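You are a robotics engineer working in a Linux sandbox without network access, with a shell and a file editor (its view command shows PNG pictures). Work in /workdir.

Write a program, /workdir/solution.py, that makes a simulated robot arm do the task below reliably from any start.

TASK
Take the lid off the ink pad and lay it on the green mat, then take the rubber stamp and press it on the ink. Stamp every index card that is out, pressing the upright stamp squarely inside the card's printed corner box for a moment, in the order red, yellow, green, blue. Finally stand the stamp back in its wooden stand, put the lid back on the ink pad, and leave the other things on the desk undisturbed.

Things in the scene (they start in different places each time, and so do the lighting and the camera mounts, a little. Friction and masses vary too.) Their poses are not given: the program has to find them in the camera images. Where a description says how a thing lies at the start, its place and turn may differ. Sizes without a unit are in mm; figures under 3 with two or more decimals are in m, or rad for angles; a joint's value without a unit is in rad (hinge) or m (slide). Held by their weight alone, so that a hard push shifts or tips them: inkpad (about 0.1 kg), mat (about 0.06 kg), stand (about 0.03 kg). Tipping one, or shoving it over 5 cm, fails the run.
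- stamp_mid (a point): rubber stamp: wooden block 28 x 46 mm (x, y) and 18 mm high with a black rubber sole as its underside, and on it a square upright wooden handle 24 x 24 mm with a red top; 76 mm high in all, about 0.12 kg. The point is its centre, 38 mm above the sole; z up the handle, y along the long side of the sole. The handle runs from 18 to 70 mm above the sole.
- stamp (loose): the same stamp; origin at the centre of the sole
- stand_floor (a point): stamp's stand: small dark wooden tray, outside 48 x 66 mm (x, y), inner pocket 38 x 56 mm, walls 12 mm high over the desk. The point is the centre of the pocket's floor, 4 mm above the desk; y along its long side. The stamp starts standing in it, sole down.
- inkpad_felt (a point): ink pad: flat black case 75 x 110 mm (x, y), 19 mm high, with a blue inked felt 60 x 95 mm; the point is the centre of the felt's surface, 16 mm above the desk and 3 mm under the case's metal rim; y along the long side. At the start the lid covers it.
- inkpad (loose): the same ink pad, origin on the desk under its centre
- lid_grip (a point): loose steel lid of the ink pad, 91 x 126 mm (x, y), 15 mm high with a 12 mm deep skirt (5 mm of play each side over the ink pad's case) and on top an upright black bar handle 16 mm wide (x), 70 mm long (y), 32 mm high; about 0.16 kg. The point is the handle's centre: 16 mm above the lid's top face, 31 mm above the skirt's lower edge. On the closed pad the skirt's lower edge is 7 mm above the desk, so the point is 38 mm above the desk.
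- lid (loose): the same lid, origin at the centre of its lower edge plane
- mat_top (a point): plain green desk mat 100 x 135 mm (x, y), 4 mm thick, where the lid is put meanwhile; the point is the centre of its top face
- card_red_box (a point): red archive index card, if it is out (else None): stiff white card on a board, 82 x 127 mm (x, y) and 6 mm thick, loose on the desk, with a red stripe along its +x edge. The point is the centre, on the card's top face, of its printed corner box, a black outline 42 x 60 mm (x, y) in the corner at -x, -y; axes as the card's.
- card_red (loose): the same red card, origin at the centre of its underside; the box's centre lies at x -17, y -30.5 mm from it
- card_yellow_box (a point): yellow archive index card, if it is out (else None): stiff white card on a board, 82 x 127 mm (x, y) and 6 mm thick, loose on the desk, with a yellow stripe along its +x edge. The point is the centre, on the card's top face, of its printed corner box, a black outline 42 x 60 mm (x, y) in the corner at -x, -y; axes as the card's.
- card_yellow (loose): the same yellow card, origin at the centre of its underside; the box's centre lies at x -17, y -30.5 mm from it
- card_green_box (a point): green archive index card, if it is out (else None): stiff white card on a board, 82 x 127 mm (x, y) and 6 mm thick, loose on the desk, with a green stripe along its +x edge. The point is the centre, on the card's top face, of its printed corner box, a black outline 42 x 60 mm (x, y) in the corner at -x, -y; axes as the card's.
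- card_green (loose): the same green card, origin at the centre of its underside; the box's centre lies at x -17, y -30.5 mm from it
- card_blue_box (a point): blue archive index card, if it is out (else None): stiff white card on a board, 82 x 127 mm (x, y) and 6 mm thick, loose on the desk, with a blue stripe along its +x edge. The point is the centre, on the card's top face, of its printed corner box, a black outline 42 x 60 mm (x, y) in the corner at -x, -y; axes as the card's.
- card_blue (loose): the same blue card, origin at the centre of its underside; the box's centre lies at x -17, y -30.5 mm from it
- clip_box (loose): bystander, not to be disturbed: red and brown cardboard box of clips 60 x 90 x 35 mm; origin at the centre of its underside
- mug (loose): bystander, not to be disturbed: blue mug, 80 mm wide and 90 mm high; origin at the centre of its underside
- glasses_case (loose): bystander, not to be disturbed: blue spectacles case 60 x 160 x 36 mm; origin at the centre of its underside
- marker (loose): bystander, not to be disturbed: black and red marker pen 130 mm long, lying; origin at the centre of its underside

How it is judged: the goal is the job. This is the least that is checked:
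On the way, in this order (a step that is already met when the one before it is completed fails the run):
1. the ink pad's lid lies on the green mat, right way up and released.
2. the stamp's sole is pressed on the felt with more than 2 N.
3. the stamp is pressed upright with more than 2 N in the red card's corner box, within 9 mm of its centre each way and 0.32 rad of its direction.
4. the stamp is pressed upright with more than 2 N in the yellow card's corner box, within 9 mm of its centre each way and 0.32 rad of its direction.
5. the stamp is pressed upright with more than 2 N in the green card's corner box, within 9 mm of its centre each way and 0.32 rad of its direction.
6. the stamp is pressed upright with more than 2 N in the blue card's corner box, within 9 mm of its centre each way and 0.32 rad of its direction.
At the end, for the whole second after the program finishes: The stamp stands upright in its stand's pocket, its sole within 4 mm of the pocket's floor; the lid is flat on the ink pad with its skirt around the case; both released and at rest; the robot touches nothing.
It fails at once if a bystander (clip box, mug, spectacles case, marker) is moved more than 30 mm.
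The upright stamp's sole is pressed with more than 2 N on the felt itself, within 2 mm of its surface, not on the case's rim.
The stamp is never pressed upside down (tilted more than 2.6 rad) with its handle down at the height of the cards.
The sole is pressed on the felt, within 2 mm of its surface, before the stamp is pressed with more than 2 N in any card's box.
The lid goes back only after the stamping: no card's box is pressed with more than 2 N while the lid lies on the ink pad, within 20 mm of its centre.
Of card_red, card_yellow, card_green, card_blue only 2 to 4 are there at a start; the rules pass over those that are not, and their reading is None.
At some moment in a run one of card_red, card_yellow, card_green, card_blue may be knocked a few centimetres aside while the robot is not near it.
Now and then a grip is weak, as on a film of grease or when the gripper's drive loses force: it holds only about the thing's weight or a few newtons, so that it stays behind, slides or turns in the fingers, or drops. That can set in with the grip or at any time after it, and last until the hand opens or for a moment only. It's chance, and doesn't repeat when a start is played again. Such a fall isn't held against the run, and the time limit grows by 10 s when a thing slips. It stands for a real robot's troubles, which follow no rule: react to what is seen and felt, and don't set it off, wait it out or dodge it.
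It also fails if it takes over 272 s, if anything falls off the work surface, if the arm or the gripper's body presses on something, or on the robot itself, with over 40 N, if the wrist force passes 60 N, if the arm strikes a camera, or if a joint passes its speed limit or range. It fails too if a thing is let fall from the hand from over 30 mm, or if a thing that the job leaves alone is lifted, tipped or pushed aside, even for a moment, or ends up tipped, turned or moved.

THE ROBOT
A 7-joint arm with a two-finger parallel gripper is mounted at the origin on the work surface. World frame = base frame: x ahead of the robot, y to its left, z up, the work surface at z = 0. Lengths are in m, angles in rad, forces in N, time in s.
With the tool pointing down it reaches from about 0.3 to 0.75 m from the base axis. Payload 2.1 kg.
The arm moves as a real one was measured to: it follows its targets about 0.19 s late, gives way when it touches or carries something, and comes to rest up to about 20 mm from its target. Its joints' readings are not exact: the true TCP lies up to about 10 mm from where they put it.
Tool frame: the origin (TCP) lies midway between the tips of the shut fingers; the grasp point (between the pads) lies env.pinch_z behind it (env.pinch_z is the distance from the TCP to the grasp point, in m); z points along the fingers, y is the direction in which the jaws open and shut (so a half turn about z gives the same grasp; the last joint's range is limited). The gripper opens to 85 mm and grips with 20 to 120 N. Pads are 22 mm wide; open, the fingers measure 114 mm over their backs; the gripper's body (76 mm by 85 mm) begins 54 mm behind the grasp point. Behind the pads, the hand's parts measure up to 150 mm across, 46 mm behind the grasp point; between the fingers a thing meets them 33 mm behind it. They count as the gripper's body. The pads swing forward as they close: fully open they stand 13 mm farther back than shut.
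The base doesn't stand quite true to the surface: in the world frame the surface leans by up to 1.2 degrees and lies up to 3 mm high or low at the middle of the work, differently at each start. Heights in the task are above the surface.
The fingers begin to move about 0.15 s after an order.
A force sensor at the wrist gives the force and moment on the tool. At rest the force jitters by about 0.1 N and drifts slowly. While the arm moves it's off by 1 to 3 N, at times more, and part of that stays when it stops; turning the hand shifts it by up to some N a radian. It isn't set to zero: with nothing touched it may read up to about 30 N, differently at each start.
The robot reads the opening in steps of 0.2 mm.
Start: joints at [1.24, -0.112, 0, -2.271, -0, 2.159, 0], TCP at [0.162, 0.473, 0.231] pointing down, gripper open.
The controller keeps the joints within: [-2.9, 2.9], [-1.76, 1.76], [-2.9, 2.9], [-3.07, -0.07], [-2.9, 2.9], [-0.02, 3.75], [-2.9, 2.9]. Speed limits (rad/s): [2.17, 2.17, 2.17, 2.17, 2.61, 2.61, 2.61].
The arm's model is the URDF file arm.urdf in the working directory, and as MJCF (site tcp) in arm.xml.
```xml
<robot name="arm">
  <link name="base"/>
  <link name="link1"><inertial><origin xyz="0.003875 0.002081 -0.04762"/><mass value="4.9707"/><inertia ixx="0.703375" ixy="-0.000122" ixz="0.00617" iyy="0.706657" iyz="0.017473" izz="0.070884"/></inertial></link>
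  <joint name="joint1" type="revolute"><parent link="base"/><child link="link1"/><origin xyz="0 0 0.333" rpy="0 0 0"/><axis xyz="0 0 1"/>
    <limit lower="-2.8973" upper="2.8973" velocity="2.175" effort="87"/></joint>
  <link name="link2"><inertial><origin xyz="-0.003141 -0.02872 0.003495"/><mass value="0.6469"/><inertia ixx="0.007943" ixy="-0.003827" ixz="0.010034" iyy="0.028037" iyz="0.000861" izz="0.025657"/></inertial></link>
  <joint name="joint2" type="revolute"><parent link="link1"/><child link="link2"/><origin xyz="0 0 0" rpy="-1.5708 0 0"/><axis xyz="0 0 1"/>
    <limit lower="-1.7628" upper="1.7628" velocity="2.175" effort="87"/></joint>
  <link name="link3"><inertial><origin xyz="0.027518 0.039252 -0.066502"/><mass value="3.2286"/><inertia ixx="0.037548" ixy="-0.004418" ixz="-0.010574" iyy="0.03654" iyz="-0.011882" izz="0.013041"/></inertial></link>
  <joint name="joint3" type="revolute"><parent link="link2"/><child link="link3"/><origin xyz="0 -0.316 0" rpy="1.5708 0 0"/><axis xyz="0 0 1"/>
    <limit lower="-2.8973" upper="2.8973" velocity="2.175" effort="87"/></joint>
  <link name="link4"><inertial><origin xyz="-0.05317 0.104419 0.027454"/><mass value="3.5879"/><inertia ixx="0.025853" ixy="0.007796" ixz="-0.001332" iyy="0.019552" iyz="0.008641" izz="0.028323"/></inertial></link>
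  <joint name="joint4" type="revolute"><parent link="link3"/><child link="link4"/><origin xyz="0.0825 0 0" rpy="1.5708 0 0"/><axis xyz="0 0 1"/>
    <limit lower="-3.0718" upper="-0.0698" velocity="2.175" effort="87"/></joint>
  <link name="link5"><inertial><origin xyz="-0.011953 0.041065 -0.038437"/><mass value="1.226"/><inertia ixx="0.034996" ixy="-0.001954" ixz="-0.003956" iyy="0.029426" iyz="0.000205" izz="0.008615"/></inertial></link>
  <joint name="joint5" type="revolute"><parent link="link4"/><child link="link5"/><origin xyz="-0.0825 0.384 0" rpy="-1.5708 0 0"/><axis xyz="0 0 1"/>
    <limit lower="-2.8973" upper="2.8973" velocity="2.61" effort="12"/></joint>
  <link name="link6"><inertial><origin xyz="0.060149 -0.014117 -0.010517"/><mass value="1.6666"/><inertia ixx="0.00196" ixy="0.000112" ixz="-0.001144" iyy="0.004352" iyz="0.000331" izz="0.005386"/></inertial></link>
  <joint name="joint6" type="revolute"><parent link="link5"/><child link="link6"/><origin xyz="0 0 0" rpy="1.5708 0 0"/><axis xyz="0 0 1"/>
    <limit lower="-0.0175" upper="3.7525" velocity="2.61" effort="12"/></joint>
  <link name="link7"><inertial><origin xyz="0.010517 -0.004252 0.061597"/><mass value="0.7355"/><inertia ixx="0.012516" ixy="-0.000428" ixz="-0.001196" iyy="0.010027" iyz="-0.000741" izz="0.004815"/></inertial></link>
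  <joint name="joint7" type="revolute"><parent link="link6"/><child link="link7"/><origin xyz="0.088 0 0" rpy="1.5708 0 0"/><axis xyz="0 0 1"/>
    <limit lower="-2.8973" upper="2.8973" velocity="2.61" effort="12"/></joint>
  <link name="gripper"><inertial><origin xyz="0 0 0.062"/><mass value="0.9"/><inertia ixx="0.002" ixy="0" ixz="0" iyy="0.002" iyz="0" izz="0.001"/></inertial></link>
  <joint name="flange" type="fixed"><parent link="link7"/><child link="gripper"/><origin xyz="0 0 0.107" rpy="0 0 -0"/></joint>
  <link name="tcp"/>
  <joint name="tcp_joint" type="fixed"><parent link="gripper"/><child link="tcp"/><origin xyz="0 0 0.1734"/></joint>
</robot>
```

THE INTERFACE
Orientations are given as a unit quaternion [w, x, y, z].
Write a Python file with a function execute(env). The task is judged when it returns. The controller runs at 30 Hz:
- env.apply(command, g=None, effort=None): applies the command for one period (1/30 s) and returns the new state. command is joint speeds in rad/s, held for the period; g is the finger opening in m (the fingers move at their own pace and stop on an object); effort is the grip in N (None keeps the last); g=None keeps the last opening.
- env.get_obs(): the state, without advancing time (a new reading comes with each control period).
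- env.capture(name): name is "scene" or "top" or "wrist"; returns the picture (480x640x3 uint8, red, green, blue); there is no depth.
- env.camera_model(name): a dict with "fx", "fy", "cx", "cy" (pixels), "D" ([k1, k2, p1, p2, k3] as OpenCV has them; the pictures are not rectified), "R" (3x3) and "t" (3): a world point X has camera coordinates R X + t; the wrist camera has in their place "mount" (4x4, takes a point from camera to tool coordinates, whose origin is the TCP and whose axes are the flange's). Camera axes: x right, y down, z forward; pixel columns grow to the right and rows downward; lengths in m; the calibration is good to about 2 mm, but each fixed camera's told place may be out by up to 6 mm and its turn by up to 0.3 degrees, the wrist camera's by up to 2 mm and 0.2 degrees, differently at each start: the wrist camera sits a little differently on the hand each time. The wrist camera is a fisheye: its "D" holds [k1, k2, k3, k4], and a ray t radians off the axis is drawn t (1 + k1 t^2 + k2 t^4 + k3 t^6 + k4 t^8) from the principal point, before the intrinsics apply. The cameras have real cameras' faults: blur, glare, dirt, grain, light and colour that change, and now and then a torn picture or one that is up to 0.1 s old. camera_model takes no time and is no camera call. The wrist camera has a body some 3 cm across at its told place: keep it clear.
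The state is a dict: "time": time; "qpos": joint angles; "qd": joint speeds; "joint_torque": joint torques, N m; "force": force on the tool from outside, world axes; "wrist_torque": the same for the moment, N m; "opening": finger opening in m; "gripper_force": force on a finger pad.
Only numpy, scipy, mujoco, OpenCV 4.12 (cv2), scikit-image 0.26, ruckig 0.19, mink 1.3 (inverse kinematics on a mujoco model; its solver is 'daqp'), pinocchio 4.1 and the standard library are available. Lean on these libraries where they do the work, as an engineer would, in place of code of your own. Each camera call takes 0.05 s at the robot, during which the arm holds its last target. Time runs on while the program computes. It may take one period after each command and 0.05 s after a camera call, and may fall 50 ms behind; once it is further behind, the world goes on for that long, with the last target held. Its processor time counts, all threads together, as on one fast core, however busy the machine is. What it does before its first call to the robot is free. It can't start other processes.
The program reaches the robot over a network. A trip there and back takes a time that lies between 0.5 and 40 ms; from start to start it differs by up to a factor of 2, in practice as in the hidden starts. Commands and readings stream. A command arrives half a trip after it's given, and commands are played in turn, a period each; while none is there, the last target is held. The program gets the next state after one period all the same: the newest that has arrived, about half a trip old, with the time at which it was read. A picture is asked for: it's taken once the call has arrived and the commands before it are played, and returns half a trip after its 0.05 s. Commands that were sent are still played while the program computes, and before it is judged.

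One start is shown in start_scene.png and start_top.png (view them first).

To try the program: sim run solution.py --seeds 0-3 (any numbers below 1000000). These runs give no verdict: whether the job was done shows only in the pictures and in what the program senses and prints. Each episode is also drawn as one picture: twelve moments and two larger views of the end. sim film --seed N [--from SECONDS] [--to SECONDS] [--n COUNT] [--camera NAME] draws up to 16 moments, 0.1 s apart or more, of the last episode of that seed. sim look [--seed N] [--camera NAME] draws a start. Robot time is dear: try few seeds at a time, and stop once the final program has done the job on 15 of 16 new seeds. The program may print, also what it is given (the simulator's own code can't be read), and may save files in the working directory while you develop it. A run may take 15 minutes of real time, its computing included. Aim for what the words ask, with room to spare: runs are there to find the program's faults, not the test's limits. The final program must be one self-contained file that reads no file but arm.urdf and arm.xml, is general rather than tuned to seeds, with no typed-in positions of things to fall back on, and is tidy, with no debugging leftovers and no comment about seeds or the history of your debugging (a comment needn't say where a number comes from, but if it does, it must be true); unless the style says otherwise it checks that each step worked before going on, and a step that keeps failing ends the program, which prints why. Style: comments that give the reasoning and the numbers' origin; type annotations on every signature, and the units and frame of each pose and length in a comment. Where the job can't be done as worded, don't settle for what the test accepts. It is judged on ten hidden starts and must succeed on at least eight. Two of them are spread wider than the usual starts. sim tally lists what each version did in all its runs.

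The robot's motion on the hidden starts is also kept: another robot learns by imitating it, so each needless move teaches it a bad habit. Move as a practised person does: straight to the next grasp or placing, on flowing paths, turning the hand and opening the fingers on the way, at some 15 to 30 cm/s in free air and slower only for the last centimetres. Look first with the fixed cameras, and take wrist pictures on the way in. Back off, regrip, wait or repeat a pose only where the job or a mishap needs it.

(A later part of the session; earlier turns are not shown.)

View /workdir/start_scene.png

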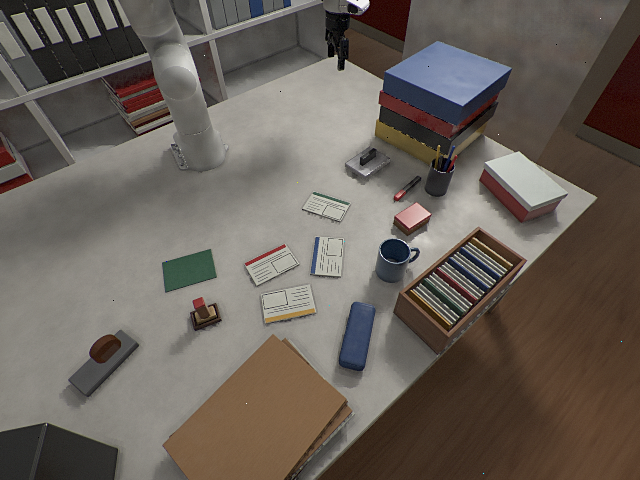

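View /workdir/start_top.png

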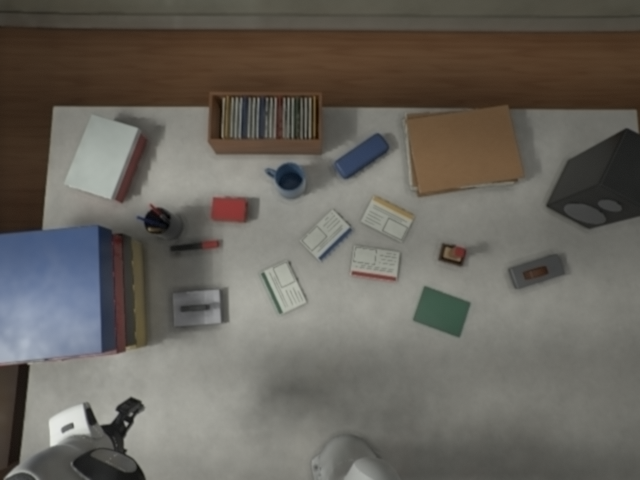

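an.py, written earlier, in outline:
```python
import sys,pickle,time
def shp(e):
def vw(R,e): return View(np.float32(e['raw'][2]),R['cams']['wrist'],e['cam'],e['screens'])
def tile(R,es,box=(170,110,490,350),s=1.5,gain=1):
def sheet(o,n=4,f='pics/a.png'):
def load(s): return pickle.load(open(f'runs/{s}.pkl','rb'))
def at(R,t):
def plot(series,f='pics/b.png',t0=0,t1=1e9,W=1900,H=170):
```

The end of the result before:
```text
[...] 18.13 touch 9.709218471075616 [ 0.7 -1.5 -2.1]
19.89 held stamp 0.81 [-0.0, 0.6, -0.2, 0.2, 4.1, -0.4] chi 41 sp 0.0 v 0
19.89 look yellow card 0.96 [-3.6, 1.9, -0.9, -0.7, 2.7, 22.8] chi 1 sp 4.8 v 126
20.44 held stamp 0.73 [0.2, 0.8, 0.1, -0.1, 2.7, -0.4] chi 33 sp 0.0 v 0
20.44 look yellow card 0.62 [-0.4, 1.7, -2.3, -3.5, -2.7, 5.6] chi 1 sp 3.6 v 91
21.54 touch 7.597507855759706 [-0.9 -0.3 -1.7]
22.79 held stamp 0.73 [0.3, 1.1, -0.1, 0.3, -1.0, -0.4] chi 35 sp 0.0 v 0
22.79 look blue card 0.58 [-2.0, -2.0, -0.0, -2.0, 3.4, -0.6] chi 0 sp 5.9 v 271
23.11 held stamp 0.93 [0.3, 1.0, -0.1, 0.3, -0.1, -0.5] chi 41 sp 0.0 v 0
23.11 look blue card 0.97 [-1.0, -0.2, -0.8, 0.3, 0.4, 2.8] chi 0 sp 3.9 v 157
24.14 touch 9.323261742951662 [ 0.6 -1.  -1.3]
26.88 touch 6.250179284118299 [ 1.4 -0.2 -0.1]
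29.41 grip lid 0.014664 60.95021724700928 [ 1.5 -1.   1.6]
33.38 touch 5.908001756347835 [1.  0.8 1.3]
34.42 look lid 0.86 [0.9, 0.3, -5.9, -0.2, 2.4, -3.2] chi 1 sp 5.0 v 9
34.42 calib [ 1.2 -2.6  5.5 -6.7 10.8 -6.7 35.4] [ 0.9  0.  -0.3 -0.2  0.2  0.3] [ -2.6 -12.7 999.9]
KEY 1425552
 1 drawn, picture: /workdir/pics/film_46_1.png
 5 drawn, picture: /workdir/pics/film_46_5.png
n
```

```bash
cd /workdir; python - <<'E'
from an import *
R1,R5=load(1),load(5)
b=(230,130,443,380)
def one(R,t,k=slice(None)): return tile(R,at(R,t)[k],b,1.5)
sheet([one(R1,t) for t in (11.02,18.29,20.57,27.44,27.69,27.94)]+[one(R5,t) for t in (3.92,10.24,13.37,13.97,17.07,34.42)],6)
motion(R1)
for a,b in((18.2,19.8),(33.5,34.6)):
  for o in R1['tr']:
    if a<o['time']<b: print('%.1f/%.0f'%(o['opening']*1e3,o['gripper_force']),end=' ')
  print()
E
sim film --seed 1 --from 27.8 --to 30 --n 8 --camera wrist
```

View /workdir/pics/a.png

View /workdir/pics/b.png

```text
23.1/59 23.1/59 23.9/13 22.9/64 22.9/64 22.9/64 22.9/64 22.9/64 22.9/64 22.9/64 22.9/64 22.9/64 22.9/64 22.9/64 22.9/64 22.9/64 22.9/64 22.9/64 22.9/64 22.9/64 22.9/64 22.9/64 22.9/64 22.9/64 22.9/65 22.9/64 22.9/65 22.9/65 22.9/65 22.9/65 22.9/65 22.9/65 22.9/65 22.9/65 22.9/65 22.9/65 22.9/65 22.9/65 22.9/65 22.9/65 22.9/65 22.9/64 24.3/0 28.9/0 33.7/0 38.7/0 43.7/0 
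14.7/60 14.7/60 15.0/47 15.8/15 15.8/13 14.2/65 14.2/65 14.2/65 14.2/65 14.2/65 14.2/65 14.2/65 14.2/65 14.2/65 14.2/65 14.2/65 14.2/65 14.2/65 14.2/65 14.2/65 14.2/65 14.2/65 14.2/65 14.2/65 14.2/65 14.2/65 14.2/65 14.2/65 14.2/65 14.2/65 14.2/66 14.2/65 14.2/65 
picture: /workdir/pics/part_0_1.png
```

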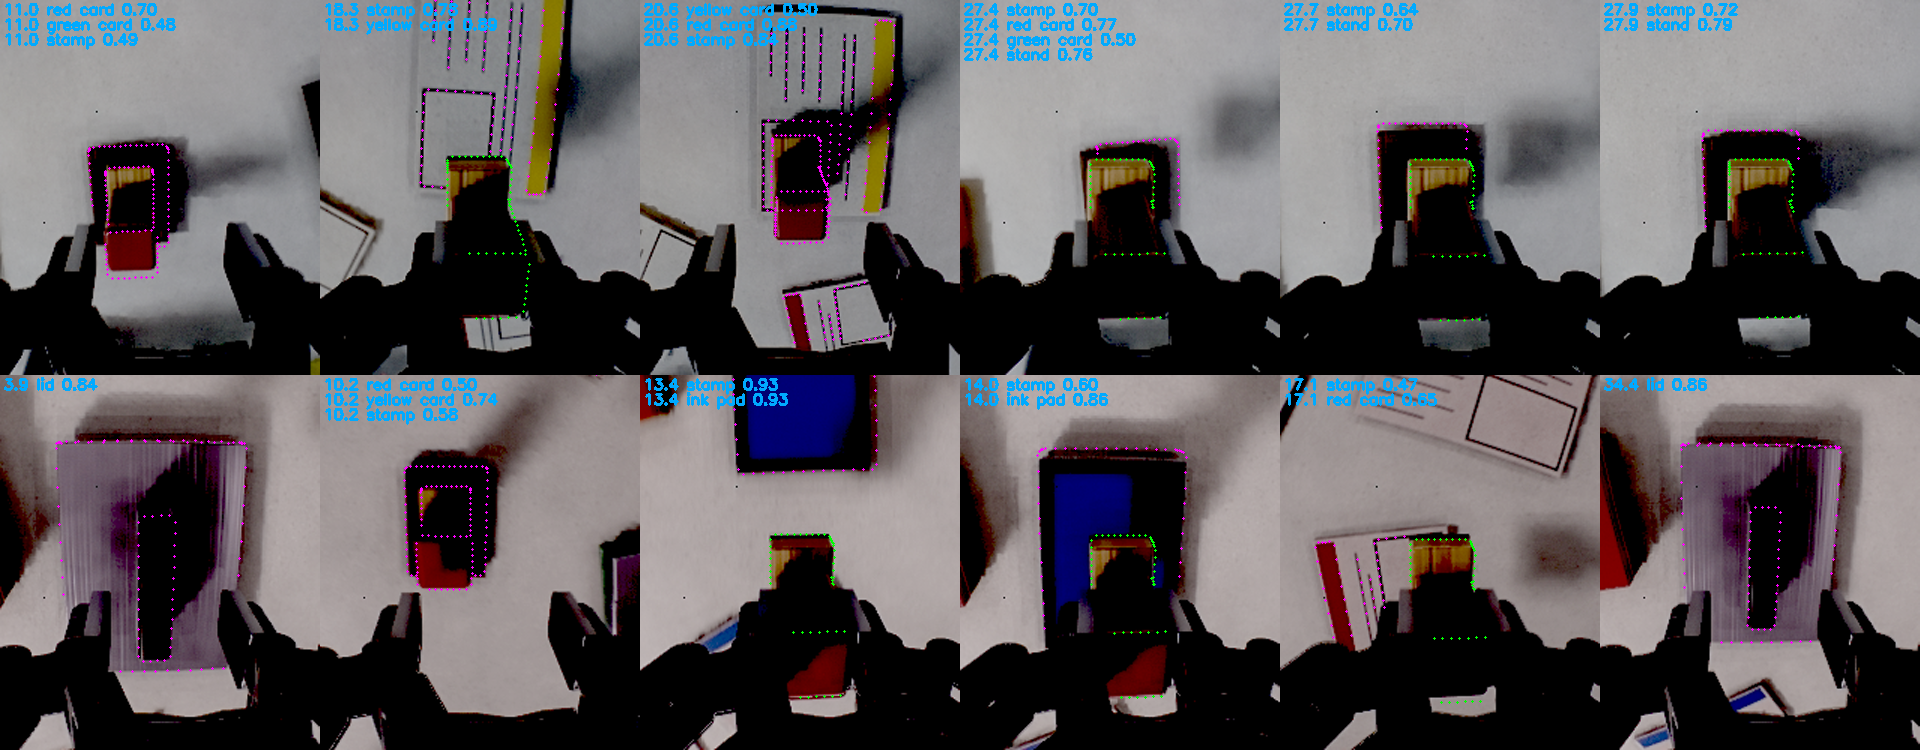

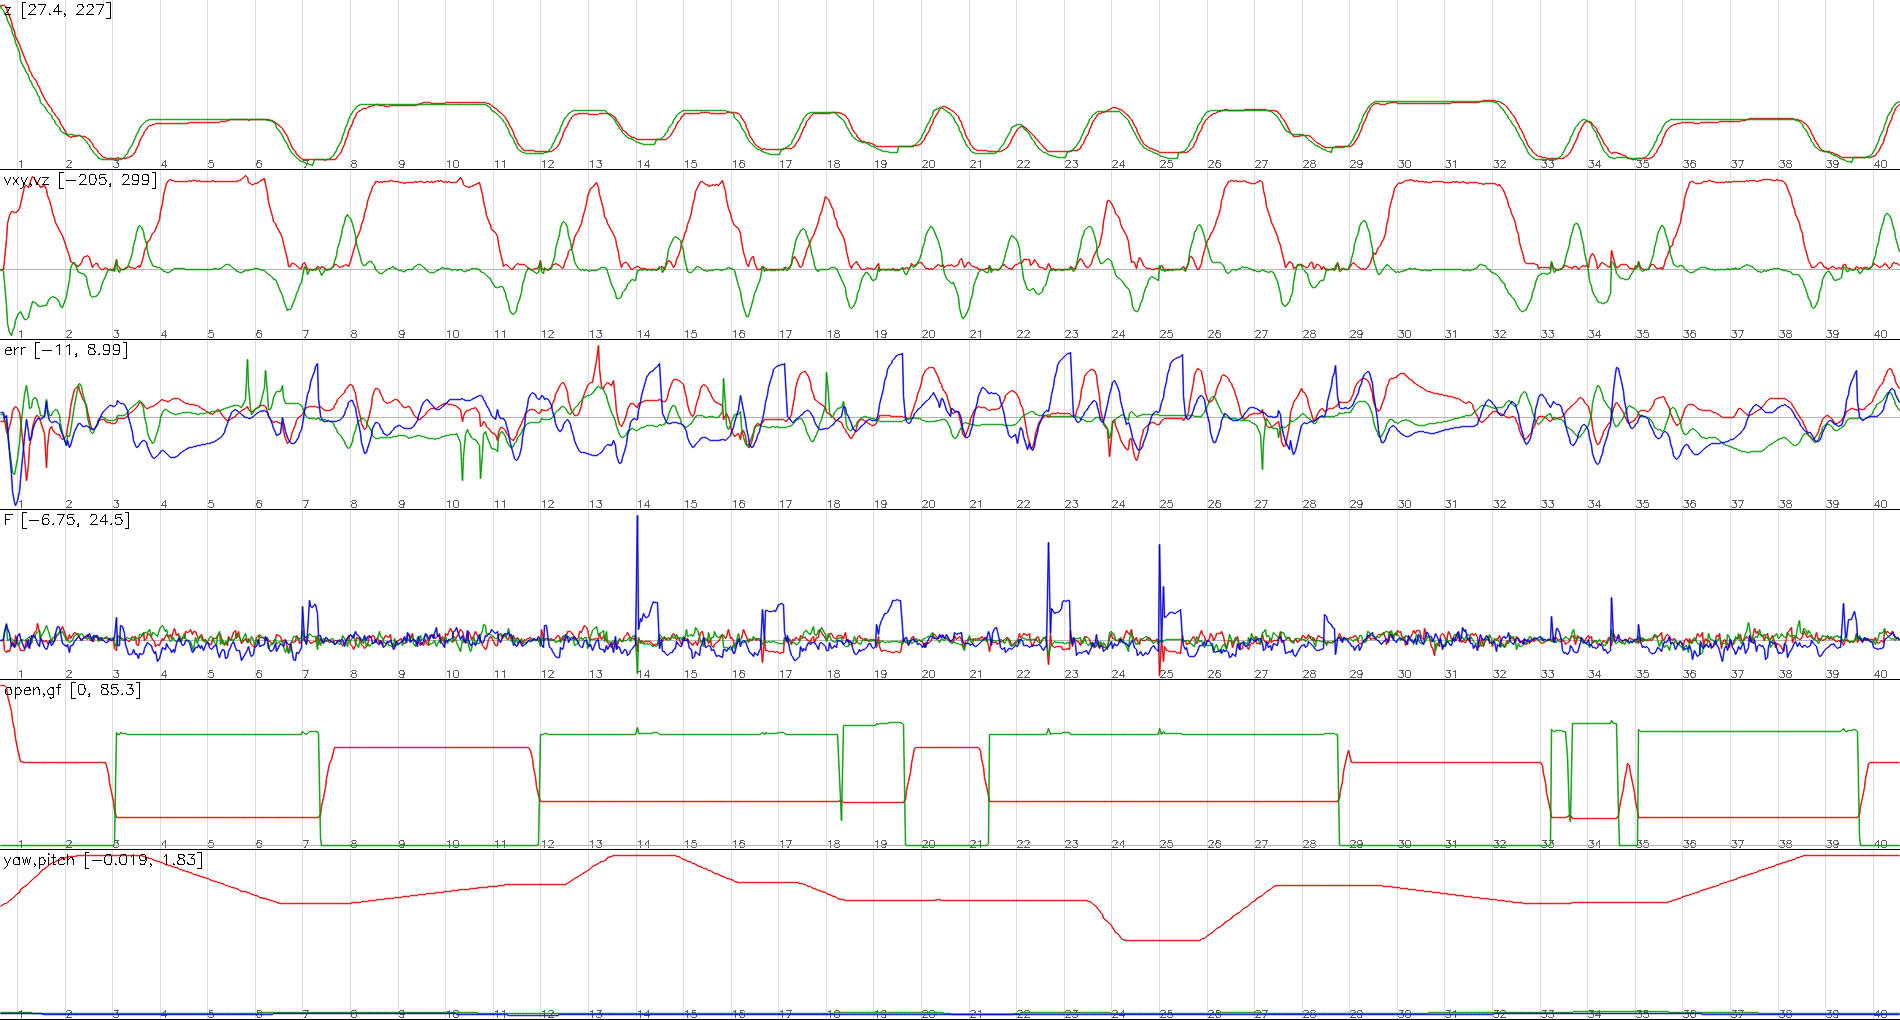

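View /workdir/pics/part_0_1.png

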